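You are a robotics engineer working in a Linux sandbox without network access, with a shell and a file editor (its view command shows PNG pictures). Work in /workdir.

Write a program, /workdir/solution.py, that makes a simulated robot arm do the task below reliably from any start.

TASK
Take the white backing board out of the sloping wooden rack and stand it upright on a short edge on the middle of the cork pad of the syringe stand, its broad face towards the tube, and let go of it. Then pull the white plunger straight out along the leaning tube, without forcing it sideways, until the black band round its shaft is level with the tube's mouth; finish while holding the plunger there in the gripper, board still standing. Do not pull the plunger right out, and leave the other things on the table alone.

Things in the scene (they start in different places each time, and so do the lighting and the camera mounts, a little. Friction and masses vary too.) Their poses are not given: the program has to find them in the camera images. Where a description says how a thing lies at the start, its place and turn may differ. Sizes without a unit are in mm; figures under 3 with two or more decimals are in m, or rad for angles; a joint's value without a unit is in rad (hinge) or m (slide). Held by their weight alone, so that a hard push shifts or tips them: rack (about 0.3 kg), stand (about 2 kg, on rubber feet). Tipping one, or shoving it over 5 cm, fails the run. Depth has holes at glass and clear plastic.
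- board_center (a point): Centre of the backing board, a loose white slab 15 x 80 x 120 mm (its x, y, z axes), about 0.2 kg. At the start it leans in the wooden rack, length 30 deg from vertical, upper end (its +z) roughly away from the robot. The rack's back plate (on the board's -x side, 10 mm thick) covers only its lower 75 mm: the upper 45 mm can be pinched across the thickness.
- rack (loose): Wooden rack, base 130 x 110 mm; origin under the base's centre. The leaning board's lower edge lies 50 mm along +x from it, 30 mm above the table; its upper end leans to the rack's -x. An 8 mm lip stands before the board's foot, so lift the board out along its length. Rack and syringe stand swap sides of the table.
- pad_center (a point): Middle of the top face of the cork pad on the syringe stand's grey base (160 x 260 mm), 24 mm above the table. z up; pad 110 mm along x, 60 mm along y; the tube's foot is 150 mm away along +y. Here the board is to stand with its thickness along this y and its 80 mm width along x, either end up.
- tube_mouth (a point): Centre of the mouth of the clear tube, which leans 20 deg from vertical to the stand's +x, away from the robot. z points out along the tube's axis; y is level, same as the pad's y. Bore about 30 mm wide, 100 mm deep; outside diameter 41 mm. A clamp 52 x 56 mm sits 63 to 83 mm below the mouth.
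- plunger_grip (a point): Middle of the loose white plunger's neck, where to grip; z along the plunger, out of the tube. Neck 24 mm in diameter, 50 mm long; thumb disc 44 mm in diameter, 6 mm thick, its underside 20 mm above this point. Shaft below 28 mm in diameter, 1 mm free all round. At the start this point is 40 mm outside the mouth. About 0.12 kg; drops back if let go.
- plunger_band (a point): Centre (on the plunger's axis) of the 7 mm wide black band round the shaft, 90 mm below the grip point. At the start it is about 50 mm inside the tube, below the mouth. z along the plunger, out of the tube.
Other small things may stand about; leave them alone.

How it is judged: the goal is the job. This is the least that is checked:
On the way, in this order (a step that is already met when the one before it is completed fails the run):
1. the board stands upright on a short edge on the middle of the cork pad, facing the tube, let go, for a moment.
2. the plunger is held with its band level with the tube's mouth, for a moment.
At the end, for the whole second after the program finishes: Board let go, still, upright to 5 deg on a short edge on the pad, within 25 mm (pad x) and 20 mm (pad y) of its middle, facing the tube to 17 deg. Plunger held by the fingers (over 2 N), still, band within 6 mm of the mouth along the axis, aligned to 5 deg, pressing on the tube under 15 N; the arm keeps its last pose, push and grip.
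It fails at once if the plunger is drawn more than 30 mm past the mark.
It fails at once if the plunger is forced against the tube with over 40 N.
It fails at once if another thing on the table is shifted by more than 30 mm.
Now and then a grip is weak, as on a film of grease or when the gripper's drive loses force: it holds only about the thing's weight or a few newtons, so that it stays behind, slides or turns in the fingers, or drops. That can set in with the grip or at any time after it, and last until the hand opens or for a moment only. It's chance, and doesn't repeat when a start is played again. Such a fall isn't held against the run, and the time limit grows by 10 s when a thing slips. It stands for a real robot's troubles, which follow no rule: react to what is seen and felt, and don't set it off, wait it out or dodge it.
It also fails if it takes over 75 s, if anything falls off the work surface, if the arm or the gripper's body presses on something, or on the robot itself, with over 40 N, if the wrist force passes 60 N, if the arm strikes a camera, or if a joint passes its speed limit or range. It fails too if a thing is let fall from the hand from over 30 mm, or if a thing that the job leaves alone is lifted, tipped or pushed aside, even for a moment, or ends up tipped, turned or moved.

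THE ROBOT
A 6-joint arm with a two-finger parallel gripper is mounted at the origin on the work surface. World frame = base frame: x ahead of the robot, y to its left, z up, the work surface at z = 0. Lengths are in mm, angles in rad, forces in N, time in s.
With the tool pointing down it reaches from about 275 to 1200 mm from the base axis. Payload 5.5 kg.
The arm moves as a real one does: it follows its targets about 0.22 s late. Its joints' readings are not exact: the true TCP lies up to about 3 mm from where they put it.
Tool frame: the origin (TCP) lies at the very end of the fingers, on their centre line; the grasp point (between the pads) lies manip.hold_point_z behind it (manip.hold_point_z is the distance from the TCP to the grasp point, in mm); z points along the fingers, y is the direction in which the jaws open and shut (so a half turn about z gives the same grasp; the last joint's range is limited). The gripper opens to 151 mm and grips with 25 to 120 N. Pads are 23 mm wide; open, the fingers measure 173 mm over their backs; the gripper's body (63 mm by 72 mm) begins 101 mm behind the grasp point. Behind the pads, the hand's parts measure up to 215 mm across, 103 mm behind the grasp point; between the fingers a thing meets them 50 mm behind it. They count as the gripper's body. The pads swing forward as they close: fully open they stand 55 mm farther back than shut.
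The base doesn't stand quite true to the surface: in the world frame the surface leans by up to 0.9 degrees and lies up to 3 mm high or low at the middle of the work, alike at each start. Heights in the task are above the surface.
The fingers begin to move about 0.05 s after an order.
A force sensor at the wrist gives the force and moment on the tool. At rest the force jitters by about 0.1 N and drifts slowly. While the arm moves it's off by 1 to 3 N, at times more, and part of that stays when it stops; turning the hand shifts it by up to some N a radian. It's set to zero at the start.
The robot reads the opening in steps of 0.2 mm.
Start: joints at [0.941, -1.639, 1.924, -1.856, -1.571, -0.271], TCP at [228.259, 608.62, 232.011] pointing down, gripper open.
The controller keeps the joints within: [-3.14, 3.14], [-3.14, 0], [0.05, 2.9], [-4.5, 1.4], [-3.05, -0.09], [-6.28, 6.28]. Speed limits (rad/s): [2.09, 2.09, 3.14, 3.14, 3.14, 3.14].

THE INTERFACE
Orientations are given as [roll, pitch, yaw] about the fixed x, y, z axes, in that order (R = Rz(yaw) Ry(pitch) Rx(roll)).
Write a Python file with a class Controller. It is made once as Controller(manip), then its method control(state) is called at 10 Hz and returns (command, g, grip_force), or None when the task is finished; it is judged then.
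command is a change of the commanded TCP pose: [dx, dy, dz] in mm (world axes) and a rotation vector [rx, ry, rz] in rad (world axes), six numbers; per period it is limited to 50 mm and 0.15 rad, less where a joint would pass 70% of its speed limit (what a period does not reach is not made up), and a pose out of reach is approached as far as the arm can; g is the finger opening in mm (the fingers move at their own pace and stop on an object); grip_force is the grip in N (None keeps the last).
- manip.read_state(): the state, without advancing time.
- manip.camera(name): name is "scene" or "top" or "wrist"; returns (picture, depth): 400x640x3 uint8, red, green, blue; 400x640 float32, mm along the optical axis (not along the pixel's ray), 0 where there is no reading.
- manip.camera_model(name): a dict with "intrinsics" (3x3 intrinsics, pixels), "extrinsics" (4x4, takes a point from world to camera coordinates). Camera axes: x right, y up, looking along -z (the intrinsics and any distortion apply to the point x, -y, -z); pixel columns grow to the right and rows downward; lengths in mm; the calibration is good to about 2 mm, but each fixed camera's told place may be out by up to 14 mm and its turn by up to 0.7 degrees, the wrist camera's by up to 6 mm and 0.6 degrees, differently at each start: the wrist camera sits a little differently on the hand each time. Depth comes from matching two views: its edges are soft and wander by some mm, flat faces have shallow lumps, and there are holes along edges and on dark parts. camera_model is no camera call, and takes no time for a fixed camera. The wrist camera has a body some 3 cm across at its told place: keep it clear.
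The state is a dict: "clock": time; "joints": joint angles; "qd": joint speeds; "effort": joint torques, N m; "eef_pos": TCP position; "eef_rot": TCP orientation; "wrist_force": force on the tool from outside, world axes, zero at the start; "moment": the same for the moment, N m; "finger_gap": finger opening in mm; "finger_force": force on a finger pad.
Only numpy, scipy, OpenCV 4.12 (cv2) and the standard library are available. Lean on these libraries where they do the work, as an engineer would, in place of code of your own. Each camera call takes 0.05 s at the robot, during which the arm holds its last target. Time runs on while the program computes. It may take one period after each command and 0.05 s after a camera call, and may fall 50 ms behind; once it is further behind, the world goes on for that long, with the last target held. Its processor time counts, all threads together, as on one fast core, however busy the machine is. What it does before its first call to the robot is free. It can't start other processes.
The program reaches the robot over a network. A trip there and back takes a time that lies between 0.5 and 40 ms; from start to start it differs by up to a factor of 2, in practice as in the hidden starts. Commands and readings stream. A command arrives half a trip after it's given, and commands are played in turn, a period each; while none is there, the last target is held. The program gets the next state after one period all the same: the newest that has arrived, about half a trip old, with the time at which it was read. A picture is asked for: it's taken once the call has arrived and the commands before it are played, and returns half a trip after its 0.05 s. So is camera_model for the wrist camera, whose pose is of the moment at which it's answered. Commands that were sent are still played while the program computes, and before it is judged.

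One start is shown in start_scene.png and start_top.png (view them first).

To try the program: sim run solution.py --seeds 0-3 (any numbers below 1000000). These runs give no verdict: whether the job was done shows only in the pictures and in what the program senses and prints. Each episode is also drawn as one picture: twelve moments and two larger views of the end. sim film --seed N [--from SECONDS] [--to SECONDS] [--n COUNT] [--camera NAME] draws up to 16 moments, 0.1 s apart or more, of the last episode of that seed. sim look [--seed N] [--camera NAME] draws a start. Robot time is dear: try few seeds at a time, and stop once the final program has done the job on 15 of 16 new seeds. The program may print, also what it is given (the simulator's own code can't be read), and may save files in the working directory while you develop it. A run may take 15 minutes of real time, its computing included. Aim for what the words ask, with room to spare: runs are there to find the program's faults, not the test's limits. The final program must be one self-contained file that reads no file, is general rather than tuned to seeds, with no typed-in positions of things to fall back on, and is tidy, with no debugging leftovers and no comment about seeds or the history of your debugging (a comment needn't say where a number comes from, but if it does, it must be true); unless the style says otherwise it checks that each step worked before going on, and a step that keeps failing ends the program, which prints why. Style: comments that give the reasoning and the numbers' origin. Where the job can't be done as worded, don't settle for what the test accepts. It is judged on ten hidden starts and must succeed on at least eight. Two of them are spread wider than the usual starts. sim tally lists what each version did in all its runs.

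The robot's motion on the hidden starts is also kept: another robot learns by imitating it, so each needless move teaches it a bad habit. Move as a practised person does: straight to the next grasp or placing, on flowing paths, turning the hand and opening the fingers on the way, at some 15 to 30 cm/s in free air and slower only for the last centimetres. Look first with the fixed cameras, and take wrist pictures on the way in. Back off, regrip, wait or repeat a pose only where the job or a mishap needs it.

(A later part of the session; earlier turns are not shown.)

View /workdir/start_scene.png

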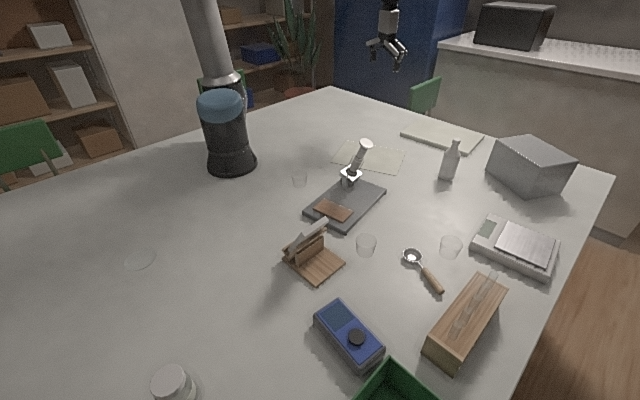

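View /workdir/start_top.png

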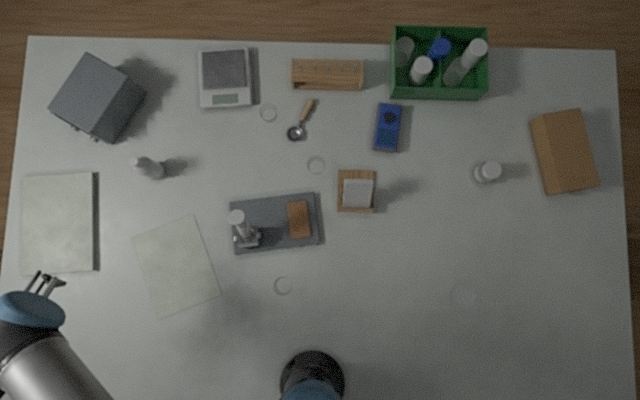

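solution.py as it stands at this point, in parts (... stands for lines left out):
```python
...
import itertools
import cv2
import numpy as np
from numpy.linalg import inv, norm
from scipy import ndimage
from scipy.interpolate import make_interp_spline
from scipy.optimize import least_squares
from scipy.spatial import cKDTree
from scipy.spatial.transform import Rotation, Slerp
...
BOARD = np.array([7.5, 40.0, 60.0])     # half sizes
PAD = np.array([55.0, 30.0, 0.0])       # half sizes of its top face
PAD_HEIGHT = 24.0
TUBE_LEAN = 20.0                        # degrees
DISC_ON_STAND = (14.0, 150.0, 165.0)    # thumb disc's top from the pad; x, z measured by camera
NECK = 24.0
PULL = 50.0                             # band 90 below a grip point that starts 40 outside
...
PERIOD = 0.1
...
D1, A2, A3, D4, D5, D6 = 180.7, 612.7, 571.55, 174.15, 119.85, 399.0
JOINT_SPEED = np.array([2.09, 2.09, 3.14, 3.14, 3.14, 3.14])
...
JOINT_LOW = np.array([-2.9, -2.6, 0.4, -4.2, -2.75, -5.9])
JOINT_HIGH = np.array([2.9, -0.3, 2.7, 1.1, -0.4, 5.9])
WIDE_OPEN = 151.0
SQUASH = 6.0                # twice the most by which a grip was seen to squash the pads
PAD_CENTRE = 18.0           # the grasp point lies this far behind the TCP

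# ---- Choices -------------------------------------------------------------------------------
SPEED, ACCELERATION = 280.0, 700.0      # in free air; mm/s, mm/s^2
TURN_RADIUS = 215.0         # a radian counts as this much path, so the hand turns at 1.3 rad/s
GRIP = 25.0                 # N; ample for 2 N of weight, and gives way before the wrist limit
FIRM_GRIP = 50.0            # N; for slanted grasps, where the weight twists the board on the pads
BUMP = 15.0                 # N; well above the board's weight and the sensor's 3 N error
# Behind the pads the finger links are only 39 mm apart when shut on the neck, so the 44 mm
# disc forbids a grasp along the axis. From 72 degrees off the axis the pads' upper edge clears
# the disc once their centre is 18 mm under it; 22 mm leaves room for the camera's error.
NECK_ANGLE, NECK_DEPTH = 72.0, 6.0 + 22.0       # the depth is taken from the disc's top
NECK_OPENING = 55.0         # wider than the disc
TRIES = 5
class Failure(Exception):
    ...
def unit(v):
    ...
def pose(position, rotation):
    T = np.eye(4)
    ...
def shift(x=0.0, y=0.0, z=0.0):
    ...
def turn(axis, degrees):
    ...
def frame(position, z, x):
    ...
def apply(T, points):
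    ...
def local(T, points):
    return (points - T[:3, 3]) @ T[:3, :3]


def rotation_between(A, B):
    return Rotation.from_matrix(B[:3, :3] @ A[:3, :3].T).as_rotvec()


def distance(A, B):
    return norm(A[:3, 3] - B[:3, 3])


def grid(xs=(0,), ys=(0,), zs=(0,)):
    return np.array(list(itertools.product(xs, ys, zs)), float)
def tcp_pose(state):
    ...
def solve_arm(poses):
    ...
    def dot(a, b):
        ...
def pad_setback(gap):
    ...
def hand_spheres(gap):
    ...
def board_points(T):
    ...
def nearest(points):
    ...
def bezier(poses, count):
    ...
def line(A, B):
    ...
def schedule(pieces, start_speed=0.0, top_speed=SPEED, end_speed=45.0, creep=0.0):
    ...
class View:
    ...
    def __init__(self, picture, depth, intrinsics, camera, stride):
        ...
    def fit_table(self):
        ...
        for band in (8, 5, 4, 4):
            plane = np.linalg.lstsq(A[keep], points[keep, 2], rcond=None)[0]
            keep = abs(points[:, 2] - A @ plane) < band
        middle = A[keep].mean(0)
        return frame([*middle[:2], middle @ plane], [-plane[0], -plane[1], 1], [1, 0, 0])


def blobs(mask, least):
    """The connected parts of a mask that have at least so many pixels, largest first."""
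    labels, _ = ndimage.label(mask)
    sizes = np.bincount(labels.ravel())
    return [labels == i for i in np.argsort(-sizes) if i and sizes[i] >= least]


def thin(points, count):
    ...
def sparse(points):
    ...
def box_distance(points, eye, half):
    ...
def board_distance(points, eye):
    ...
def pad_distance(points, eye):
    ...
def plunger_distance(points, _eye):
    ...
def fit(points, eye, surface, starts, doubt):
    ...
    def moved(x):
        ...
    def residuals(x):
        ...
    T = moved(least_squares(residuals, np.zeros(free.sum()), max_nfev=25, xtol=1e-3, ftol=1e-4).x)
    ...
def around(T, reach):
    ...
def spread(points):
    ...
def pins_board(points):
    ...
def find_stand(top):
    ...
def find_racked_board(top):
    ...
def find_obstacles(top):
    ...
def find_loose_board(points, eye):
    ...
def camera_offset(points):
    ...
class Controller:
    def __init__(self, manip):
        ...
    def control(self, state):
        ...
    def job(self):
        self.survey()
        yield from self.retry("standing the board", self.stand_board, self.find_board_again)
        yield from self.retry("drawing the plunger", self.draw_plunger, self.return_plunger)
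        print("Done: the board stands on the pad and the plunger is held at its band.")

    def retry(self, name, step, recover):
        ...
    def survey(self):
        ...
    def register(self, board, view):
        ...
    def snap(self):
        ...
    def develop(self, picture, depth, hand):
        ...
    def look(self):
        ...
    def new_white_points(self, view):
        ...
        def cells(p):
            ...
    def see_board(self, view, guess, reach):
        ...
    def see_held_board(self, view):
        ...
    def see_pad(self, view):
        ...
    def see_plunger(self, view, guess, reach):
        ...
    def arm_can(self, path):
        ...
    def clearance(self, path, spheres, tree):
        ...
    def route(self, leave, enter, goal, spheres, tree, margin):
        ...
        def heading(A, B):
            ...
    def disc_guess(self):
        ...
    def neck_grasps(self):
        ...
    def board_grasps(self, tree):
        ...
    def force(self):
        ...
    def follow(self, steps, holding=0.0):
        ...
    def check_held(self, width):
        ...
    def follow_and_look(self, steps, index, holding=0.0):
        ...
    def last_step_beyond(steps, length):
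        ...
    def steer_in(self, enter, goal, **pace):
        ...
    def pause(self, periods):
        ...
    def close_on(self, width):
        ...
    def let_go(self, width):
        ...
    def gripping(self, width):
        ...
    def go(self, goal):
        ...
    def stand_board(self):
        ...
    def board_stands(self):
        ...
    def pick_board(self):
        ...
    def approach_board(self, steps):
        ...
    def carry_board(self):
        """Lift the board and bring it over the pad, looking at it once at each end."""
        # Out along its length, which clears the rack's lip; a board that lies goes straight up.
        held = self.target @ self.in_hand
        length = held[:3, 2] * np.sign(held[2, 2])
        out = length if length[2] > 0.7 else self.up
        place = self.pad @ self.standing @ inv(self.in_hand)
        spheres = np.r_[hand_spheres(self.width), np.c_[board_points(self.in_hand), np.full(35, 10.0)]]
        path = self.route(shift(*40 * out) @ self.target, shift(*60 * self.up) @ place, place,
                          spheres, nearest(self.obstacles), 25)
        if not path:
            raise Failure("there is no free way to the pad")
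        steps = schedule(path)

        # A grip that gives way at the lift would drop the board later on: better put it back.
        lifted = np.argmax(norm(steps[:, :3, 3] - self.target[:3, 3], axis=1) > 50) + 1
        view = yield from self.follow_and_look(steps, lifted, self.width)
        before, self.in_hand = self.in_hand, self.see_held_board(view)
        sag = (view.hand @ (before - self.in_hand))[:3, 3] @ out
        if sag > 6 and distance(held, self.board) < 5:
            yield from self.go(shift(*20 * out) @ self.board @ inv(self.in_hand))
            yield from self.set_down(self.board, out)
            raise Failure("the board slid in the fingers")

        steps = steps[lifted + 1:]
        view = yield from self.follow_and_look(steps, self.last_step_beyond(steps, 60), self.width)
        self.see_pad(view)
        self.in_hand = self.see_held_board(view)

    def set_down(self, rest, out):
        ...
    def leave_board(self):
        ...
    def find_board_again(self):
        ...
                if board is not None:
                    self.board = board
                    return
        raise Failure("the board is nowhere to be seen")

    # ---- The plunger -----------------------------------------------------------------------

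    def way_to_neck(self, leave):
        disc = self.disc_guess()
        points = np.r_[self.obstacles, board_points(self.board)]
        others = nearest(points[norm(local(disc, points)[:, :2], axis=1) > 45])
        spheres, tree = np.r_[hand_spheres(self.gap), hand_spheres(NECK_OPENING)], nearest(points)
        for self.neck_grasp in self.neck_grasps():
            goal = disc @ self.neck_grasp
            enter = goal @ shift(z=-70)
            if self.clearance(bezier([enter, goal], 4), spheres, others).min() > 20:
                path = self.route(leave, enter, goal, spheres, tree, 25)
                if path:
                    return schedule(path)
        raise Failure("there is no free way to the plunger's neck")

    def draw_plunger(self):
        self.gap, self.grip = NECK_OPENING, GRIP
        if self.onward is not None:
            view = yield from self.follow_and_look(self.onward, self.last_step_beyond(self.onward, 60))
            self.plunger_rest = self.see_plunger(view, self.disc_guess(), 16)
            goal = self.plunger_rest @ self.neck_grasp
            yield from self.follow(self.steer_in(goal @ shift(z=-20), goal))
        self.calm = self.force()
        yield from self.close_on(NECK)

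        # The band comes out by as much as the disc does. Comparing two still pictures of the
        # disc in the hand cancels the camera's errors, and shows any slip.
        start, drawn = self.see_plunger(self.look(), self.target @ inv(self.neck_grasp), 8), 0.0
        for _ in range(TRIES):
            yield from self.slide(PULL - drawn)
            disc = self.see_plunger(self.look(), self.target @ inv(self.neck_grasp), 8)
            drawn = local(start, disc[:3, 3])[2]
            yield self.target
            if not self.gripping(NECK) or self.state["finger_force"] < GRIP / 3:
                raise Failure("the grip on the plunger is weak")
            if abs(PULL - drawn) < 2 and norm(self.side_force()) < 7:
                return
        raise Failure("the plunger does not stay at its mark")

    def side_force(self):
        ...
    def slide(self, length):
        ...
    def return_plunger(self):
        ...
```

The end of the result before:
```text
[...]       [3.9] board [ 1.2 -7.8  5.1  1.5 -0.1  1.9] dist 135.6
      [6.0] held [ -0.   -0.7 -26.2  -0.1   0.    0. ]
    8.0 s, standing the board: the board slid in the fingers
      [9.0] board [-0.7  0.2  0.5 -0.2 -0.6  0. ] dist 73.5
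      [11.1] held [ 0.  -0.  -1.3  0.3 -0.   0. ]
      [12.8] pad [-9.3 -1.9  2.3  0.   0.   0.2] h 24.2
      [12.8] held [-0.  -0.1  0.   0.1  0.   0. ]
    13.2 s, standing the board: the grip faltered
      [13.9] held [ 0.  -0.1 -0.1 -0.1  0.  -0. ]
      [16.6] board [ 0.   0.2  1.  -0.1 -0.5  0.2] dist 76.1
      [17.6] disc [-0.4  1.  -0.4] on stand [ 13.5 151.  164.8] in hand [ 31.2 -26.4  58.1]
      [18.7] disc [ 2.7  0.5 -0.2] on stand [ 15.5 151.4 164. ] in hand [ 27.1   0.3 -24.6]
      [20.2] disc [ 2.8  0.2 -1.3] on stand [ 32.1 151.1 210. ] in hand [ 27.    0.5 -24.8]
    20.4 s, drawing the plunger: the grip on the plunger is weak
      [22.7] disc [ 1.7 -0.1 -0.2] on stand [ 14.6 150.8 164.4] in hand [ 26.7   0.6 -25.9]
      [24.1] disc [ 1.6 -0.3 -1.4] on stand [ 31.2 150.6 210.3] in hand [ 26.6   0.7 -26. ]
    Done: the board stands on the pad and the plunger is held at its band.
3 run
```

```bash
cd /workdir; python3 - <<'E'
s=open('solution.py').read()
def rep(a,b):
    global s
    assert s.count(a)==1,(s.count(a),a);s=s.replace(a,b)
rep('''            yield from self.go(shift(*20 * out) @ self.board @ inv(self.in_hand))
''','''            yield from self.follow(3 * [self.target], self.width)
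            self.in_hand = self.see_held_board(self.look())         # it may have slid on
            yield from self.go(shift(*20 * out) @ self.board @ inv(self.in_hand))
''')
rep('''        print("Done: the board stands on the pad and the plunger is held at its band.")
''','')
rep('''norm(self.side_force()) < 7:
''','''norm(self.side_force()) < 7:
                print(f"Done: the board stands, and the plunger is held {drawn:.1f} mm out "
                      f"with {norm(self.side_force()):.1f} N sideways.")
''')
open('solution.py','w').write(s)
E
awk 'length>110{print FNR": "length}' solution.py | wc -l; sed -n '395,1100p' solution.py | head -c 29000
```

```text
13
    a, b, c = few[random.integers(len(few), size=(3, 150))]
    normals = np.cross(b - a, c - a)
    normals /= norm(normals, axis=1, keepdims=True) + 1e-9
    on_plane = (abs(((few - a[:, None]) * normals[:, None]).sum(-1)) < 2) & normals.any(1)[:, None]
    face = few[on_plane[on_plane.sum(1).argmax()]]
    middle = face.mean(0)
    along, _, normal = np.linalg.svd(face - middle, full_matrices=False)[2]
    plane = frame(middle, normal * np.sign(normal @ (eye - middle)), along)
    centre, _, angle = cv2.minAreaRect(local(plane, face)[:, :2].astype(np.float32))
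    plane = plane @ shift(*centre) @ turn("z", angle)
    fits = []
    for depth, upward in zip(BOARD, (turn("y", -90), turn("x", 90), np.eye(4))):
        starts = [around(plane @ turn("z", quarter) @ shift(z=-depth) @ upward, 8) for quarter in (0, 90)]
        fits.append(fit(points, eye, board_distance, np.concatenate(starts), (15, 15, 15, 10, 10, 10)))
    board, on = max(fits, key=lambda item: len(item[1]))
    sides = spread(on)
    whole = (sides > 1.5 * BOARD - 3).sum() >= 2        # three quarters of a face, at least
    return board if whole and len(on) > 0.55 * len(points) else None


def camera_offset(points):
    """How far the wrist camera's points (tool frame, hand fully open) are off, judged by the
    fingers. The pads' inner faces lie evenly about y = 0. The inner links show their fronts at
    x = 12.5, centred on z = -130.2 + 0.31 |y|: averages over many mountings of the camera."""
    x, y, z = points[points[:, 2] < -50].T
    pads = (z > -85) & (z < -66)
    front = np.percentile(x[pads], 85)
    faces = pads & (x < front - 4)
    middle = np.mean([np.median(y[faces & (y * side > 0)]) for side in (1, -1)])
    out = abs(y - middle)
    links = (out > 25) & (out < 60) & (abs(x - front - 1) < 3) & (z > -135)
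    return np.array([np.median(x[links]) - 12.5, middle, np.median((z - 0.31 * out)[links]) + 130.2])


# ==== The job ===============================================================================

class Controller:
    def __init__(self, manip):
        self.manip = manip
        self.script = self.job()
        self.state = self.target = None
        self.velocity = np.zeros(3)     # of the target
        self.gap, self.grip = WIDE_OPEN, GRIP

    def control(self, state):
        self.state = state
        if self.target is None:
            self.target = tcp_pose(state)
        try:
            target = next(self.script)
        except StopIteration:
            return None
        except Failure as failure:
            print(f"Stopped: {failure}")
            return None
        move = target[:3, 3] - self.target[:3, 3]
        command = np.r_[move, rotation_between(self.target, target)]
        self.target, self.velocity = target, move / PERIOD
        return command, self.gap, self.grip

    def job(self):
        self.survey()
        yield from self.retry("standing the board", self.stand_board, self.find_board_again)
        yield from self.retry("drawing the plunger", self.draw_plunger, self.return_plunger)

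    def retry(self, name, step, recover):
        for attempt in range(TRIES):
            try:
                if attempt:
                    yield from recover()
                yield from step()
                return
            except Failure as failure:
                print(f"{self.state['clock']:.1f} s, {name}: {failure}")
        raise Failure(f"{name} failed {TRIES} times")

    # ---- Looking ---------------------------------------------------------------------------

    def survey(self):
        """Find everything with the top camera, and calibrate the wrist camera on the fingers."""
        model = self.manip.camera_model("top")
        top = View(*self.manip.camera("top"), model["intrinsics"], inv(model["extrinsics"]), 1)
        model = self.manip.camera_model("wrist")
        wrist = View(*self.manip.camera("wrist"), model["intrinsics"], inv(model["extrinsics"]), 2)
        self.intrinsics = model["intrinsics"]
        offset = camera_offset(local(self.target, wrist.points[wrist.valid]))
        self.mount = shift(*-offset) @ inv(self.target) @ inv(model["extrinsics"])
        self.scene_camera = inv(self.manip.camera_model("scene")["extrinsics"])[:3, 3]

        # Each camera's told turn is some 0.6 degrees out; their mean gives a truer vertical.
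        self.up = unit(top.table[:3, 2] + wrist.table[:3, 2])
        self.table = frame(top.table[:3, 3], self.up, [1, 0, 0])
        pad, self.board = find_stand(top), find_racked_board(top)
        self.pad = frame(pad[:3, 3], self.up, pad[:3, 0])
        self.registered = False
        self.in_hand = self.plunger_rest = self.onward = None

        # The board is no obstacle to itself, nor are the stray points that its soft edges trail
        # behind its free upper end; but it hides the rack's back plate, which is one.
        points = find_obstacles(top)
        near = local(self.board, points)
        points = points[(abs(near) > BOARD + 12).any(1) & (abs(near - (0, 0, 55)) > (70, 60, 45)).any(1)]
        plate = apply(self.board, grid([-12.5], np.arange(-48, 49, 6), np.arange(-60, 16, 5)))
        self.obstacles = np.r_[points, plate]

    def register(self, board, view):
        """The top camera's error is much the same all over the work area, so the first close
        look at the board also corrects everything else that camera found."""
        error = board[:3, 3] - self.board[:3, 3]
        self.obstacles = self.obstacles + error
        self.table = frame(view.table[:3, 3], self.up, [1, 0, 0])
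        self.pad = shift(*error) @ self.pad
        self.pad = self.pad @ shift(z=PAD_HEIGHT - local(self.table, self.pad[:3, 3])[2])
        self.registered = True

    def snap(self):
        """Take a wrist picture without stopping. It shows the moment 0.05 s before the state
        that follows it, so the hand's pose is interpolated to then."""
        before = self.manip.read_state()
        picture, depth = self.manip.camera("wrist")
        after = self.manip.read_state()
        A, B = tcp_pose(before), tcp_pose(after)
        t = np.clip(1 - 0.05 / max(after["clock"] - before["clock"], 0.05), 0, 1)
        hand = pose((1 - t) * A[:3, 3] + t * B[:3, 3],
                    Rotation.from_rotvec(t * rotation_between(A, B)).as_matrix() @ A[:3, :3])
        return picture, depth, hand

    def develop(self, picture, depth, hand):
        view = View(picture, depth, self.intrinsics, hand @ self.mount, 2)
        view.hand = hand
        view.beyond_hand = (view.points - hand[:3, 3]) @ hand[:3, 2] > 3 - pad_setback(self.state["finger_gap"])
        return view

    def look(self):
        return self.develop(*self.snap())

    def new_white_points(self, view):
        """Mask of white points that stand above both the table and what was on it before."""
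        mask = view.white & (view.height > 7)
        points = view.points[mask]
        tops = np.zeros((600, 600), np.float32)         # 5 mm cells, 1.5 m each way

        def cells(p):
            return tuple(np.clip(p[:, :2] / 5 + 300, 0, 599).astype(int).T)

        np.maximum.at(tops, cells(self.obstacles), local(self.table, self.obstacles)[:, 2].astype(np.float32))
        mask[mask] = view.height[mask] > cv2.dilate(tops, np.ones((3, 3)))[cells(points)] + 6
        return mask

    def see_board(self, view, guess, reach):
        """The loose board's pose, within `reach` of the guess."""
        points = view.points[self.new_white_points(view) & view.beyond_hand]
        points = points[(abs(local(guess, points)) < BOARD + reach + 6).all(1)]
        if len(points) > 60:
            board, on = fit(points, view.eye, board_distance, around(guess, reach), (10, 10, 10, 2, 2, 4))
            if len(on) > 0.45 * len(points) and pins_board(on):
                return board
        raise Failure("the board is not where it was expected")

    def see_held_board(self, view):
        """The held board's pose in the tool frame. Between flat pads it can only slide in their
        plane and turn about the jaws' axis."""
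        points = local(view.hand, view.points[self.new_white_points(view) | view.white & (view.height > 45)])
        points = points[(abs(points[:, 1]) < self.state["finger_gap"] / 2 - 1.5)
                        & (abs(points[:, 0]) < 95) & (points[:, 2] > -65) & (points[:, 2] < 130)]
        if len(points) > 60:
            pivot = shift(z=-PAD_CENTRE)
            starts = [pivot @ turn("y", angle) @ inv(pivot) @ shift(z=slide) @ self.in_hand
                      for angle in (0, -8, 8, -16, 16, -25, 25) for slide in (0, 5, 10, 15, 20, 25, 30)]
            jaws = abs(self.in_hand[1, :3]) > 0.5
            board, on = fit(points, self.mount[:3, 3], board_distance, starts, np.r_[10 * ~jaws, 10 * jaws])
            between_pads = (abs(local(board, np.array([0, 0, -3 - pad_setback(self.width)]))) < BOARD + 5).all()
            if len(on) > 0.4 * len(points) and between_pads:
                return board
        raise Failure("the board is not seen in the hand")

    def see_pad(self, view):
        """Refine the pad's pose if enough of it shows past the hand and the board; if not, the
        table around it still gives its height."""
        rise = PAD_HEIGHT - local(view.table, self.pad[:3, 3])[2]
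        if abs(rise) < 8:
            self.pad = self.pad @ shift(z=rise)
        points = view.points[view.brown]
        points = points[(abs(local(self.pad, points)) < PAD + (25, 25, 9)).all(1)]
        if len(points) > 200:
            pad, on = fit(points, view.eye, pad_distance, around(self.pad, 16), (10, 10, 10, 0, 0, 4))
            if (spread(on)[:2] > (85, 50)).all():
                self.pad = pad

    def see_plunger(self, view, guess, reach):
        """The pose of the thumb disc's top, within `reach` of the guess."""
        near = local(guess, view.points[view.white])
        keep = (np.hypot(near[:, 0], near[:, 1]) < 26 + reach) & (near[:, 2] > -45 - reach) & (near[:, 2] < 5 + reach)
        points = view.points[view.white][keep]
        held = local(view.hand, points)
        points = points[(held[:, 2] > 3) | (held[:, 0] > 15) & (held[:, 2] > -55)]      # not the fingers
        if len(points) > 60:
            disc, on = fit(points, view.eye, plunger_distance, around(guess, reach), (10, 10, 10, 0, 0, 0))
            if len(on) > 0.5 * len(points) and (spread(on[on[:, 2] > -3])[:2] > 30).all():
                return disc
        raise Failure("the plunger is not where it was expected")

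    # ---- Planning --------------------------------------------------------------------------

    def arm_can(self, path):
        """Whether the joints stay in their ranges, and the wrist away from the scene camera
        (housings reach about 80 mm from their joints), the table and the arm's own base."""
        joints, housings = solve_arm(np.concatenate([[self.target], path]))
        joints[:, 5] += 2 * np.pi * np.round((self.state["joints"][5] - joints[0, 5]) / (2 * np.pi))
        joints, housings = joints[1:], housings[1:]
        return bool(((joints > JOINT_LOW) & (joints < JOINT_HIGH)).all()
                    and norm(housings - self.scene_camera, axis=-1).min() > 160
                    and housings[..., 2].min() > 230 and norm(housings[:, 0, :2], axis=1).min() > 250)

    def clearance(self, path, spheres, tree):
        """For each pose, the room between the spheres and the table or the points in the tree."""
        centres = spheres[:, :3] @ path[:, :3, :3].transpose(0, 2, 1) + path[:, None, :3, 3]
        room = local(self.table, centres)[..., 2]
        for radius in np.unique(spheres[:, 3]):         # searching no farther than matters is quick
            same = spheres[:, 3] == radius
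            room[:, same] = np.minimum(room[:, same], tree.query(centres[:, same], distance_upper_bound=radius + 41)[0])
        return (room - spheres[:, 3]).min(1)

    def route(self, leave, enter, goal, spheres, tree, margin):
        """The lowest flowing path: straight out to `leave`, one arc, then straight in from
        `enter` to the goal. Close to the straight parts, less of the margin is asked for."""
        def heading(A, B):
            return unit(B[:3, 3] - A[:3, 3]) if distance(A, B) > 1 else np.zeros(3)

        across = (enter[:3, 3] - leave[:3, 3]) * (1, 1, 0)
        handle = min(25 + 0.1 * distance(leave, enter), 70)
        first = shift(*handle * heading(self.target, leave)) @ leave
        last = shift(*-handle * heading(enter, goal)) @ enter
        rises = sorted(itertools.product((0, 50, 110, 190, 300), repeat=2), key=lambda r: np.hypot(*r))
        for margin, (out, back) in itertools.product((margin, margin / 2), rises):
            controls = [leave, first, shift(*0.15 * across + (0, 0, out)) @ first,
                        shift(*-0.15 * across + (0, 0, back)) @ last, last, enter]
            arc = bezier(controls, 31)
            from_ends = np.minimum(norm(arc[:, :3, 3] - leave[:3, 3], axis=1), norm(arc[:, :3, 3] - enter[:3, 3], axis=1))
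            asked = np.minimum(margin, 0.3 * from_ends - 8)
            if self.arm_can(arc[2:]) and (self.clearance(arc, spheres, tree) > asked).all():
                pieces = [bezier(controls, 81), line(enter, goal)]
                return ([line(self.target, leave)] if distance(self.target, leave) > 1 else []) + pieces
        return None

    def disc_guess(self):
        return self.pad @ shift(*DISC_ON_STAND) @ turn("y", TUBE_LEAN)

    def neck_grasps(self):
        """Grasps of the neck from the side, in the disc's frame, with the camera uppermost. The
        best come first: from near the robot's side, where the hand tilts least, but far enough
        round that the elbow is not folded up."""
        disc, ranked = self.disc_guess(), []
        for bearing in range(-90, 91, 15):
            grasp = (shift(z=-NECK_DEPTH) @ turn("z", bearing) @ turn("y", -NECK_ANGLE)
                     @ turn("x", 180) @ shift(z=PAD_CENTRE + pad_setback(NECK)))
            poses = np.array([disc @ grasp @ shift(z=-90), disc @ grasp, disc @ shift(z=PULL + 10) @ grasp])
            if self.arm_can(poses):
                joints = solve_arm(poses)[0]
                strain = max(joints[:, 2].max() - 2.35, 0) + max(abs(joints[:, 4] + np.pi / 2).max() - 0.8, 0)
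                ranked.append((abs(bearing) / 90 + 3 * strain, grasp))
        if not ranked:
            raise Failure("the plunger's neck is out of reach")
        return [grasp for _, grasp in sorted(ranked, key=lambda item: item[0])]

    def board_grasps(self, tree):
        """Yield (grasp, standing, width): the hand's pose on the board, the board's pose on the
        pad and the size between the pads, best first. The plain choice is a pinch of the upper
        end, along the length. A fallen board may need a slanted pinch or, lying flat, a grasp
        across its width, slanted so that the hand is above it both lying and standing."""
        shapes = []
        for slant in (0, -25, 25, -45, 45, -60, 60):
            # The pads' centre is 15 mm inside the edge: their tips stop 12 mm short of the rack.
            edge = 1 / max(np.cos(np.radians(slant)) / BOARD[2], abs(np.sin(np.radians(slant))) / BOARD[1])
            shapes.append((abs(slant) / 10, 15.0, turn("x", slant) @ shift(z=edge - 15 - PAD_CENTRE) @ turn("z", 90)))
        for side, slant, along in itertools.product((1, -1), (50, 60), (25, 40, 5)):
            # The pads' lowest corner stops 3 mm above the board's underside.
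            tip = 3 + 11.5 * np.cos(np.radians(slant)) - BOARD[0]
            shapes.append((8 + abs(along - 25) / 10 + (slant - 50) / 10, 80.0,
                           shift(side * tip, 0, along - 10) @ turn("y", side * slant) @ shift(z=-pad_setback(80))))
        neck, ranked = self.disc_guess() @ self.neck_grasps()[0], []
        for (cost, width, shape), end, roll, facing in itertools.product(shapes, (0, 180), (0, 180), (-90, 90)):
            upended = turn("y", end)
            grasp = upended @ shape @ turn("z", roll) @ turn("x", 180)
            pick = self.board @ grasp
            if pick[2, 2] < -0.55:                      # within 57 degrees of pointing down
                standing = shift(z=BOARD[2]) @ turn("z", facing) @ inv(upended)
                place = self.pad @ standing @ grasp
                cost += sum(norm(rotation_between(A, B)) for A, B in ((self.target, pick), (pick, place), (place, neck)))
                ranked.append((cost, grasp, standing, width))
        tight = []
        for _, grasp, standing, width in sorted(ranked, key=lambda item: item[0]):
            pick, place = self.board @ grasp, self.pad @ standing @ grasp
            picking = bezier([pick @ shift(z=-70), pick], 5)
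            placing = bezier([shift(z=70) @ place, place], 3)
            spheres = np.r_[hand_spheres(width), hand_spheres(width + 35)]
            if self.arm_can(np.r_[picking, placing]) and self.clearance(placing, spheres, tree).min() > 12:
                room = self.clearance(picking, spheres, tree).min()
                if room > 1.5:
                    yield grasp, standing, width
                elif room > -3:                         # within the map's own error
                    tight.append((room, grasp, standing, width))
        for item in sorted(tight, key=lambda item: -item[0]):
            yield item[1:]

    # ---- Moving ----------------------------------------------------------------------------

    def force(self):
        return np.array(self.state["wrist_force"])

    def follow(self, steps, holding=0.0):
        """Play targets; stop when something resists the motion, or the fingers shut on nothing."""
        for step in steps:
            yield step
            force = self.force()
            if norm(force) > BUMP and force @ self.velocity < -0.3 * norm(force) * norm(self.velocity):
                yield shift(*3 * unit(force)) @ tcp_pose(self.state)
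                raise Failure("the hand bumped into something")
            self.check_held(holding)

    def check_held(self, width):
        if self.state["finger_gap"] < width - SQUASH:
            raise Failure("it slipped out of the fingers")

    def follow_and_look(self, steps, index, holding=0.0):
        """Play the targets before the index, and return a wrist view. One more target is sent
        before the picture is worked on, so that the arm keeps moving meanwhile."""
        yield from self.follow(steps[:index], holding)
        shot = self.snap()
        yield from self.follow(steps[index:index + 1], holding)
        return self.develop(*shot)

    @staticmethod
    def last_step_beyond(steps, length):
        """Index of the last target that is farther than this from the final one."""
        far = np.flatnonzero(norm(steps[:, :3, 3] - steps[-1, :3, 3], axis=1) > length)
        return far[-1] if len(far) else 0

    def steer_in(self, enter, goal, **pace):
        """Targets that bend from the present motion onto a corrected straight way in."""
        handle, speed = distance(self.target, enter) / 3, norm(self.velocity)
        first = shift(*handle * self.velocity / max(speed, 1)) @ self.target
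        last = shift(*handle * unit(enter[:3, 3] - goal[:3, 3])) @ enter
        return schedule([bezier([self.target, first, last, enter], 25), line(enter, goal)], speed, **pace)

    def pause(self, periods):
        for _ in range(periods):
            yield self.target

    def close_on(self, width):
        """Shut the fingers as the arm arrives, and check that they stop on the right width. The
        arm would creep on by half a millimetre after they touch, so that much is taken back."""
        yield self.target
        self.gap = 0.0
        yield self.target @ shift(z=-0.6)
        for tick in range(15):
            last = self.state["finger_gap"]
            yield self.target
            if tick and abs(self.state["finger_gap"] - last) < 0.7:
                break
        if not self.gripping(width):
            raise Failure(f"the fingers stopped at {self.state['finger_gap']:.0f} mm, not {width:.0f}")

    def let_go(self, width):
        """Open by 30 mm, and wait only until the pads are clear."""
        self.gap = width + 30
        for _ in range(10):
            yield self.target
            if self.state["finger_gap"] > width + 6:
                return
        raise Failure("the fingers do not open")

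    def gripping(self, width):
        return self.gap == 0 and width - SQUASH <= self.state["finger_gap"] < width + 3

    def go(self, goal):
        yield from self.follow(schedule([line(self.target, goal)]))

    # ---- The board -------------------------------------------------------------------------

    def stand_board(self):
        """Do whatever is left to do: after a mishap the board may still be in the hand, or may
        have landed on its place."""
        if self.in_hand is None and not self.board_stands():
            yield from self.pick_board()
        if self.in_hand is not None:
            offset = local(self.pad @ self.standing, (self.target @ self.in_hand)[:3, 3])
            if norm(offset[:2]) > 20 or abs(offset[2]) < 15:
                yield from self.carry_board()
            yield from self.set_down(self.pad @ self.standing, self.up)
        yield from self.leave_board()

    def board_stands(self):
        """Upright on the pad's middle, to within half of what the task allows."""
        error = inv(self.pad) @ self.board
        return (abs(error[2, 2]) > np.cos(np.radians(4)) and abs(error[1, 0]) > np.cos(np.radians(8))
                and (abs(error[:3, 3] - (0, 0, BOARD[2])) < (12, 10, 8)).all())

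    def pick_board(self):
        with_board = nearest(np.r_[self.obstacles, board_points(self.board)])
        for grasp, self.standing, self.width in self.board_grasps(nearest(self.obstacles)):
            pick = self.board @ grasp
            offset = local(pick, self.target[:3, 3])
            if -130 < offset[2] < -45 and norm(offset[:2]) < 50 and norm(rotation_between(self.target, pick)) < 0.3:
                break                                   # a regrip: the hand is there, and has just looked
            spheres = np.r_[hand_spheres(WIDE_OPEN), hand_spheres(self.width + 35)]
            path = self.route(self.target, pick @ shift(z=-80), pick, spheres, with_board, 40)
            if path:
                yield from self.approach_board(schedule(path))
                break
        else:
            raise Failure("there is no free grasp of the board")
        self.gap, self.grip = self.width + 35, GRIP if grasp[2, 2] ** 2 > 0.99 else FIRM_GRIP
        pick = self.board @ grasp
        yield from self.follow(self.steer_in(pick @ shift(z=-35), pick))
        self.in_hand = inv(grasp)
        yield from self.close_on(self.width)

    def approach_board(self, steps):
        """Go most of the way and look, early enough to correct 25 mm before the fingers reach
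        the board. Until then they stay wide open, out of the picture."""
        self.gap = WIDE_OPEN
        view = yield from self.follow_and_look(steps, self.last_step_beyond(steps, 90))
        try:
            board = self.see_board(view, self.board, 24)
        except Failure:                                 # partly hidden: look again, squarely
            yield from self.go(steps[-1] @ shift(z=-70))
            view = self.look()
            board = self.see_board(view, self.board, 24)
        if not self.registered:
            self.register(board, view)
        self.board = board

    def carry_board(self):
        """Lift the board and bring it over the pad, looking at it once at each end."""
        # Out along its length, which clears the rack's lip; a board that lies goes straight up.
        held = self.target @ self.in_hand
        length = held[:3, 2] * np.sign(held[2, 2])
        out = length if length[2] > 0.7 else self.up
        place = self.pad @ self.standing @ inv(self.in_hand)
        spheres = np.r_[hand_spheres(self.width), np.c_[board_points(self.in_hand), np.full(35, 10.0)]]
        path = self.route(shift(*40 * out) @ self.target, shift(*60 * self.up) @ place, place,
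                          spheres, nearest(self.obstacles), 25)
        if not path:
            raise Failure("there is no free way to the pad")
        steps = schedule(path)

        # A grip that gives way at the lift would drop the board later on: better put it back.
        lifted = np.argmax(norm(steps[:, :3, 3] - self.target[:3, 3], axis=1) > 50) + 1
        view = yield from self.follow_and_look(steps, lifted, self.width)
        before, self.in_hand = self.in_hand, self.see_held_board(view)
        sag = (view.hand @ (before - self.in_hand))[:3, 3] @ out
        if sag > 6 and distance(held, self.board) < 5:
            yield from self.follow(3 * [self.target], self.width)
            self.in_hand = self.see_held_board(self.look())         # it may have slid on
            yield from self.go(shift(*20 * out) @ self.board @ inv(self.in_hand))
            yield from self.set_down(self.board, out)
            raise Failure("the board slid in the fingers")

        steps = steps[lifted + 1:]
        view = yield from self.follow_and_look(steps, self.last_step_beyond(steps, 60), self.width)
        self.see_pad(view)
        self.in_hand = self.see_held_board(view)

    def set_down(self, rest, out):
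        """Lower the held board to its resting pose against the direction `out`, and let go.
        The contact is stiff and the arm answers 0.3 s late, so from 1 mm above the expected
        place it creeps, until the support pushes back or it is 3 mm past."""
        touch = rest @ inv(self.in_hand)
        height = (self.target[:3, 3] - touch[:3, 3]) @ out
        steps = self.steer_in(shift(*min(20, height / 2) * out) @ touch, shift(*-3 * out) @ touch,
                              end_speed=7.0, creep=4.0)
        calm, weakest = self.force(), self.state["finger_force"]
        for step in [*steps, steps[-1], steps[-1]]:
            yield step
            self.check_held(self.width)
            if (self.force() - calm) @ out > 3.5:
                break
            weakest = min(weakest, self.state["finger_force"])
            if self.state["finger_force"] > weakest + 2.5 and distance(tcp_pose(self.state), touch) > 10:
                # The fingers have bitten afresh, so the board may hang lower and land too fast.
                yield tcp_pose(self.state)
                raise Failure("the grip faltered")
        yield shift(*0.3 * out) @ tcp_pose(self.state)  # takes back what was commanded ahead
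        if distance(self.target, touch) > 8:
            raise Failure("the board met something on its way down")
        self.board, self.in_hand = rest, None
        yield from self.let_go(self.width)

    def leave_board(self):
        """Set off for the plunger, and check on the way that the board stays standing."""
        near = distance(self.target, self.board) < 100
        steps = self.way_to_neck(self.target @ shift(z=-45 * near))
        if near:
            clear = np.argmax(norm(steps[:, :3, 3] - self.target[:3, 3], axis=1) > 80)
            view = yield from self.follow_and_look(steps, clear)
            self.board, steps = self.see_board(view, self.board, 8), steps[clear + 1:]
            if not self.board_stands():
                raise Failure("the board does not stand properly on the pad")
        self.onward = steps

    def find_board_again(self):
        """After a mishap: if the board is still held, back off and see how; if not, look for it
        where it last rested, and then from above the place where it was lost."""
        lost_at = tcp_pose(self.state)[:3, 3]
        yield from self.pause(3)
        if self.in_hand is not None and self.gripping(self.width):
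            yield from self.go(shift(*20 * self.up) @ self.target)
            self.in_hand = self.see_held_board(self.look())
            return
        self.in_hand = None
        self.gap = max(self.state["finger_gap"] + 20 * (self.gap == 0), 50)
        yield from self.pause(2)
        if distance(self.target, self.board) < 200:
            back = 85 - (self.board[:3, 3] - self.target[:3, 3]) @ self.target[:3, 2]
            if back > 5:
                yield from self.go(self.target @ shift(z=-back))
            try:
                self.board = self.see_board(self.look(), self.board, 8)
                return
            except Failure:
                pass
        # From here the wrist camera sees some 0.5 by 0.9 m of table past the open fingers.
        for quarter in (0, 90, -90):
            above = frame([*lost_at[:2], 350], -self.up, self.target[:3, 0]) @ turn("z", quarter) @ shift(x=50)
            rise = shift(z=max(300 - self.target[2, 3], 0)) @ self.target
            path = bezier([self.target, rise, above], 41)
            if not self.arm_can(path[-1:]):
                continue
            steps = schedul
```

```bash
cd /workdir; python3 - <<'E'
s=open('solution.py').read()
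def rep(a,b):
    global s
    assert s.count(a)==1,(s.count(a),a);s=s.replace(a,b)
def between(a,b,new):
    global s
    i=s.index(a);j=s.index(b,i);s=s[:i]+new+s[j:]
between('''        self.state = self.target = None
''','    def control(','''        self.state = None
        # What is being commanded.
        self.target, self.velocity = None, np.zeros(3)
        self.gap, self.grip = WIDE_OPEN, GRIP
        # The cameras: the wrist camera's intrinsics and pose on the hand, the scene camera's place.
        self.intrinsics = self.mount = self.scene_camera = None
        # The scene: the table's normal and pose, points on what stands on it, the pad's pose.
        self.up = self.table = self.obstacles = self.pad = None
        # The board: where it last rested, where the top camera saw it (until seen close up), and,
        # once a grasp is chosen, its pose on the pad, its size between the pads, its pose in the hand.
        self.board = self.board_from_top = None
        self.standing = self.width = self.in_hand = None
        # The plunger: targets that lead to it, the grasp, its pose at rest, the force before gripping.
        self.onward = self.neck_grasp = self.plunger_rest = self.calm = None

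''')
between('''        move = target[:3, 3] - self.target[:3, 3]
''','    def job(','''        # The robot silently cuts a step that is too big (50 mm, 0.15 rad, 70% of a joint's speed).
        # Cutting it here, a little sooner, keeps self.target equal to the robot's own.
        move, rotation = target[:3, 3] - self.target[:3, 3], rotation_between(self.target, target)
        joint_step = abs(np.diff(solve_arm(np.array([self.target, target]))[0], axis=0))
        excess = max(1, norm(move) / 45, norm(rotation) / 0.145, (joint_step / JOINT_SPEED).max() / 0.065)
        self.target, self.velocity = blend(self.target, target, 1 / excess), move / excess / PERIOD
        return np.r_[move, rotation] / excess, self.gap, self.grip

''')
rep('''def distance(A, B):''','''def blend(A, B, t):
    """The pose that lies the share t of the way from A to B."""
    rotation = Rotation.from_matrix(A[:3, :3])
    rotation = Rotation.from_rotvec(t * rotation_between(A, B)) * rotation
    return pose((1 - t) * A[:3, 3] + t * B[:3, 3], rotation.as_matrix())


def distance(A, B):''')
between('''        A, B = tcp_pose(before), tcp_pose(after)
''','    def look(','''        t = 1 - 0.05 / max(after["clock"] - before["clock"], 0.05)
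        return picture, depth, blend(tcp_pose(before), tcp_pose(after), t)

    def develop(self, picture, depth, hand):
        return WristView(picture, depth, self.intrinsics, hand, self.mount, self.state["finger_gap"])

''')
rep('''def blobs(mask''','''class WristView(View):
    """A view from the hand, at half resolution so that it is worked on within one period."""

    def __init__(self, picture, depth, intrinsics, hand, mount, gap):
        super().__init__(picture, depth, intrinsics, hand @ mount, 2)
        self.hand = hand
        self.beyond_hand = (self.points - hand[:3, 3]) @ hand[:3, 2] > 3 - pad_setback(gap)


def blobs(mask''')
rep("x = 12.5, centred on z = -130.2 + 0.31 |y|: averages over many mountings of the camera.","x = 11.7, centred on z = -130.7 + 0.31 |y|: averages over 24 mountings of the camera.")
rep("- 12.5, middle, np.median((z - 0.31 * out)[links]) + 130.2])","- 11.7, middle, np.median((z - 0.31 * out)[links]) + 130.7])")
rep("told turn is some 0.6 degrees out","told turn may be some 0.6 degrees out")
rep('''        self.registered = False
        self.in_hand = self.plunger_rest = self.onward = None
''','''        self.board_from_top = self.board
''')
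between('    def register(','    def snap(','''    def note_board(self, board, view):
        """Keep a close-up pose of the board. The top camera's error is much the same all over the
        work area, so the first such pose also corrects everything else that camera found."""
        self.board = board
        if self.board_from_top is not None:
            error = board[:3, 3] - self.board_from_top[:3, 3]
            self.board_from_top = None
            self.obstacles = self.obstacles + error
            self.table = frame(view.table[:3, 3], self.up, [1, 0, 0])
            self.pad = shift(*error) @ self.pad
            self.pad = self.pad @ shift(z=PAD_HEIGHT - local(self.table, self.pad[:3, 3])[2])

''')
rep('''        if not self.registered:
            self.register(board, view)
        self.board = board
''','''        self.note_board(board, view)
''')
rep('''                self.board = self.see_board(self.look(), self.board, 8)
                return
            except Failure:
                pass
''','''                view = self.look()
                self.note_board(self.see_board(view, self.board, 8), view)
                return
            except Failure:
                pass                                    # it has fallen somewhere else
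''')
rep('''                    self.board = board
                    return
''','''                    self.note_board(board, view)
                    return
''')
rep("Upright on the pad's middle, to within half of what the task allows.","Upright on the pad's middle and facing the tube, more closely than the task asks.")
between('    def pick_board(','    def approach_board','''    def pick_board(self):
        with_board = nearest(np.r_[self.obstacles, board_points(self.board)])
        for grasp, standing, width in self.board_grasps(nearest(self.obstacles)):
            pick = self.board @ grasp
            offset, twist = local(pick, self.target[:3, 3]), norm(rotation_between(self.target, pick))
            if -130 < offset[2] < -45 and norm(offset[:2]) < 50 and twist < 0.3:
                break                                   # a regrip: the hand is there, and has just looked
            spheres = np.r_[hand_spheres(WIDE_OPEN), hand_spheres(width + 35)]
            path = self.route(self.target, pick @ shift(z=-80), pick, spheres, with_board, 40)
            if path:
                yield from self.approach_board(schedule(path))
                break
        else:
            raise Failure("there is no free grasp of the board")
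        self.standing, self.width = standing, width
        self.gap, self.grip = width + 35, GRIP if abs(grasp[2, 2]) > 0.99 else FIRM_GRIP
        pick = self.board @ grasp
        yield from self.follow(self.steer_in(pick @ shift(z=-35), pick))
        self.in_hand = inv(grasp)
        yield from self.close_on(width)

''')
rep('''        for self.neck_grasp in self.neck_grasps():
            goal = disc @ self.neck_grasp
''','''        for grasp in self.neck_grasps():
            goal = disc @ grasp
''')
rep('''                if path:
                    return schedule(path)
''','''                if path:
                    self.neck_grasp = grasp
                    return schedule(path)
''')
rep('''    def way_to_neck(self, leave):
''','''    def way_to_neck(self, leave):
        """Choose the best grasp of the neck that has a free way to it, and return that way."""
''')
rep("GRIP = 25.0                 # N; ample for 2 N of weight, and gives way before the wrist limit","GRIP = 25.0                 # N; the least the gripper gives, and ample for 2 N of weight")
rep('''        np.maximum.at(tops, cells(self.obstacles), local(self.table, self.obstacles)[:, 2].astype(np.float32))
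''','''        heights = local(self.table, self.obstacles)[:, 2].astype(np.float32)
        np.maximum.at(tops, cells(self.obstacles), heights)
''')
rep('''            between_pads = (abs(local(board, np.array([0, 0, -3 - pad_setback(self.width)]))) < BOARD + 5).all()
            if len(on) > 0.4 * len(points) and between_pads:
''','''            tips = local(board, np.array([0, 0, -3 - pad_setback(self.width)]))
            if len(on) > 0.4 * len(points) and (abs(tips) < BOARD + 5).all():       # and not falling
''')
between("        near = local(guess, view.points[view.white])","        held = local(view.hand","""        points = view.points[view.white]
        near = local(guess, points)
        points = points[(norm(near[:, :2], axis=1) < 26 + reach) & (abs(near[:, 2] + 20) < 25 + reach)]
""")
rep('''            room[:, same] = np.minimum(room[:, same], tree.query(centres[:, same], distance_upper_bound=radius + 41)[0])
''','''            to_points, _ = tree.query(centres[:, same], distance_upper_bound=radius + 41)
            room[:, same] = np.minimum(room[:, same], to_points)
''')
rep('''            from_ends = np.minimum(norm(arc[:, :3, 3] - leave[:3, 3], axis=1), norm(arc[:, :3, 3] - enter[:3, 3], axis=1))
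''','''            from_ends = norm(arc[:, None, :3, 3] - arc[[0, -1], :3, 3], axis=-1).min(1)
''')
rep("for margin, (out, back) in itertools.product((margin, margin / 2), rises):","for room, (out, back) in itertools.product((margin, margin / 2), rises):")
rep("np.minimum(margin, 0.3 * from_ends - 8)","np.minimum(room, 0.3 * from_ends - 8)")
rep('''                strain = max(joints[:, 2].max() - 2.35, 0) + max(abs(joints[:, 4] + np.pi / 2).max() - 0.8, 0)
                ranked.append((abs(bearing) / 90 + 3 * strain, grasp))
''','''                elbow, wrist = joints[:, 2].max() - 2.35, abs(joints[:, 4] + np.pi / 2).max() - 0.8
                ranked.append((abs(bearing) / 90 + 3 * (max(elbow, 0) + max(wrist, 0)), grasp))
''')
between("        shapes = []\n","        tight = []",'''        shapes = []                                     # (awkwardness, width, TCP on the board)
        for slant in (0, -25, 25, -45, 45, -60, 60):
            # The pads' centre is 15 mm inside the edge: their tips stop 12 mm short of the rack.
            edge = 1 / max(abs(turn("x", slant)[:3, 2]) / BOARD)
            tcp = turn("x", slant) @ shift(z=edge - 15 - PAD_CENTRE) @ turn("z", 90)
            shapes.append((abs(slant) / 10, 15.0, tcp))
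        for side, slant, along in itertools.product((1, -1), (50, 60), (15, 30, -5)):
            # The lowest corner of the 23 mm pads stops 3 mm above the board's underside.
            tip = 3 + 11.5 * np.cos(np.radians(slant)) - BOARD[0]
            tcp = shift(side * tip, 0, along) @ turn("y", side * slant) @ shift(z=-pad_setback(80))
            shapes.append((8 + abs(along - 15) / 10 + (slant - 50) / 10, 80.0, tcp))
        # Among the mirror images of each, prefer the one that turns the hand least over the job.
        neck, ranked = self.disc_guess() @ self.neck_grasps()[0], []
        mirrors = [(turn("y", end), turn("z", roll) @ turn("x", 180), turn("z", facing))
                   for end, roll, facing in itertools.product((0, 180), (0, 180), (-90, 90))]
        for (cost, width, tcp), (upended, roll, facing) in itertools.product(shapes, mirrors):
            grasp = upended @ tcp @ roll
            pick = self.board @ grasp
            if pick[2, 2] < -0.55:                      # within 57 degrees of pointing down
                standing = shift(z=BOARD[2]) @ facing @ inv(upended)
                stops = [self.target, pick, self.pad @ standing @ grasp, neck]
                cost += sum(norm(rotation_between(A, B)) for A, B in zip(stops, stops[1:]))
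                ranked.append((cost, grasp, standing, width))
''')
open('solution.py','w').write(s)
E
awk 'length>110{print FNR": "$0}' solution.py; sed -n '/def find_board_again/,$p' solution.py
```

```text
400:     glass = ~top.valid & ~robot & (np.bincount(labels.ravel())[labels] > 20) & (cv2.dilate(height, np.ones((5, 5))) < 30)
949:             above = frame([*lost_at[:2], 350], -self.up, self.target[:3, 0]) @ turn("z", quarter) @ shift(x=50)
1021:         steps = schedule([line(self.target, shift(*length * axis) @ self.target)], top_speed=60.0, end_speed=25.0)
    def find_board_again(self):
        """After a mishap: if the board is still held, back off and see how; if not, look for it
        where it last rested, and then from above the place where it was lost."""
        lost_at = tcp_pose(self.state)[:3, 3]
        yield from self.pause(3)
        if self.in_hand is not None and self.gripping(self.width):
            yield from self.go(shift(*20 * self.up) @ self.target)
            self.in_hand = self.see_held_board(self.look())
            return
        self.in_hand = None
        self.gap = max(self.state["finger_gap"] + 20 * (self.gap == 0), 50)
        yield from self.pause(2)
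        if distance(self.target, self.board) < 200:
            back = 85 - (self.board[:3, 3] - self.target[:3, 3]) @ self.target[:3, 2]
            if back > 5:
                yield from self.go(self.target @ shift(z=-back))
            try:
                view = self.look()
                self.note_board(self.see_board(view, self.board, 8), view)
                return
            except Failure:
                pass                                    # it has fallen somewhere else
        # From here the wrist camera sees some 0.5 by 0.9 m of table past the open fingers.
        for quarter in (0, 90, -90):
            above = frame([*lost_at[:2], 350], -self.up, self.target[:3, 0]) @ turn("z", quarter) @ shift(x=50)
            rise = shift(z=max(300 - self.target[2, 3], 0)) @ self.target
            path = bezier([self.target, rise, above], 41)
            if not self.arm_can(path[-1:]):
                continue
            steps = schedule([path])
            yield from self.follow(steps[:len(steps) // 2])
            self.gap = WIDE_OPEN
            yield from self.follow(steps[len(steps) // 2:])
            yield self.target
            view = self.look()
            self.see_pad(view)
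            new = self.new_white_points(view) & view.beyond_hand & (view.height < 190)
            for blob in blobs(ndimage.binary_closing(new) & view.valid, 100)[:3]:
                board = find_loose_board(view.points[blob], view.eye)
                if board is not None:
                    self.note_board(board, view)
                    return
        raise Failure("the board is nowhere to be seen")

    # ---- The plunger -----------------------------------------------------------------------

    def way_to_neck(self, leave):
        """Choose the best grasp of the neck that has a free way to it, and return that way."""
        disc = self.disc_guess()
        points = np.r_[self.obstacles, board_points(self.board)]
        others = nearest(points[norm(local(disc, points)[:, :2], axis=1) > 45])
        spheres, tree = np.r_[hand_spheres(self.gap), hand_spheres(NECK_OPENING)], nearest(points)
        for grasp in self.neck_grasps():
            goal = disc @ grasp
            enter = goal @ shift(z=-70)
            if self.clearance(bezier([enter, goal], 4), spheres, others).min() > 20:
                path = self.route(leave, enter, goal, spheres, tree, 25)
                if path:
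                    self.neck_grasp = grasp
                    return schedule(path)
        raise Failure("there is no free way to the plunger's neck")

    def draw_plunger(self):
        self.gap, self.grip = NECK_OPENING, GRIP
        if self.onward is not None:
            view = yield from self.follow_and_look(self.onward, self.last_step_beyond(self.onward, 60))
            self.plunger_rest = self.see_plunger(view, self.disc_guess(), 16)
            goal = self.plunger_rest @ self.neck_grasp
            yield from self.follow(self.steer_in(goal @ shift(z=-20), goal))
        self.calm = self.force()
        yield from self.close_on(NECK)

        # The band comes out by as much as the disc does. Comparing two still pictures of the
        # disc in the hand cancels the camera's errors, and shows any slip.
        start, drawn = self.see_plunger(self.look(), self.target @ inv(self.neck_grasp), 8), 0.0
        for _ in range(TRIES):
            yield from self.slide(PULL - drawn)
            disc = self.see_plunger(self.look(), self.target @ inv(self.neck_grasp), 8)
            drawn = local(start, disc[:3, 3])[2]
            yield self.target
            if not self.gripping(NECK) or self.state["finger_force"] < GRIP / 3:
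                raise Failure("the grip on the plunger is weak")
            if abs(PULL - drawn) < 2 and norm(self.side_force()) < 7:
                print(f"Done: the board stands, and the plunger is held {drawn:.1f} mm out "
                      f"with {norm(self.side_force()):.1f} N sideways.")
                return
        raise Failure("the plunger does not stay at its mark")

    def side_force(self):
        axis, force = self.plunger_rest[:3, 2], self.force() - self.calm
        return force - axis * (force @ axis)

    def slide(self, length):
        """Move along the tube and settle, giving way to any sideways force beyond the sensor's
        3 N error. The gain is low because the contact is stiff and the arm answers late."""
        axis, give = self.plunger_rest[:3, 2], np.zeros(3)
        steps = schedule([line(self.target, shift(*length * axis) @ self.target)], top_speed=60.0, end_speed=25.0)
        for step in [*steps] + 3 * [steps[-1]]:
            side = self.side_force()
            give += 0.02 * side * max(1 - 3 / max(norm(side), 1e-9), 0)
            yield shift(*give) @ step
            if norm(self.force() - self.calm) > 28:     # the stand slides or the run fails at 40
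                yield tcp_pose(self.state)
                raise Failure("the plunger binds in the tube")

    def return_plunger(self):
        """Lower the plunger before letting go, so that it does not drop; then grip it afresh,
        or back off for another look if the fingers had missed the neck."""
        held = self.gripping(NECK)
        if held:
            goal = self.plunger_rest @ self.neck_grasp
            yield from self.slide(5 - (self.target[:3, 3] - goal[:3, 3]) @ self.plunger_rest[:3, 2])
        self.gap = NECK_OPENING
        yield from self.pause(3)
        if held:
            self.onward = None
            yield from self.go(goal)
        else:
            goal = self.disc_guess() @ self.neck_grasp
            yield from self.go(goal @ shift(z=-90))
            yield from self.pause(2)
            self.onward = schedule([line(self.target, goal)])
```

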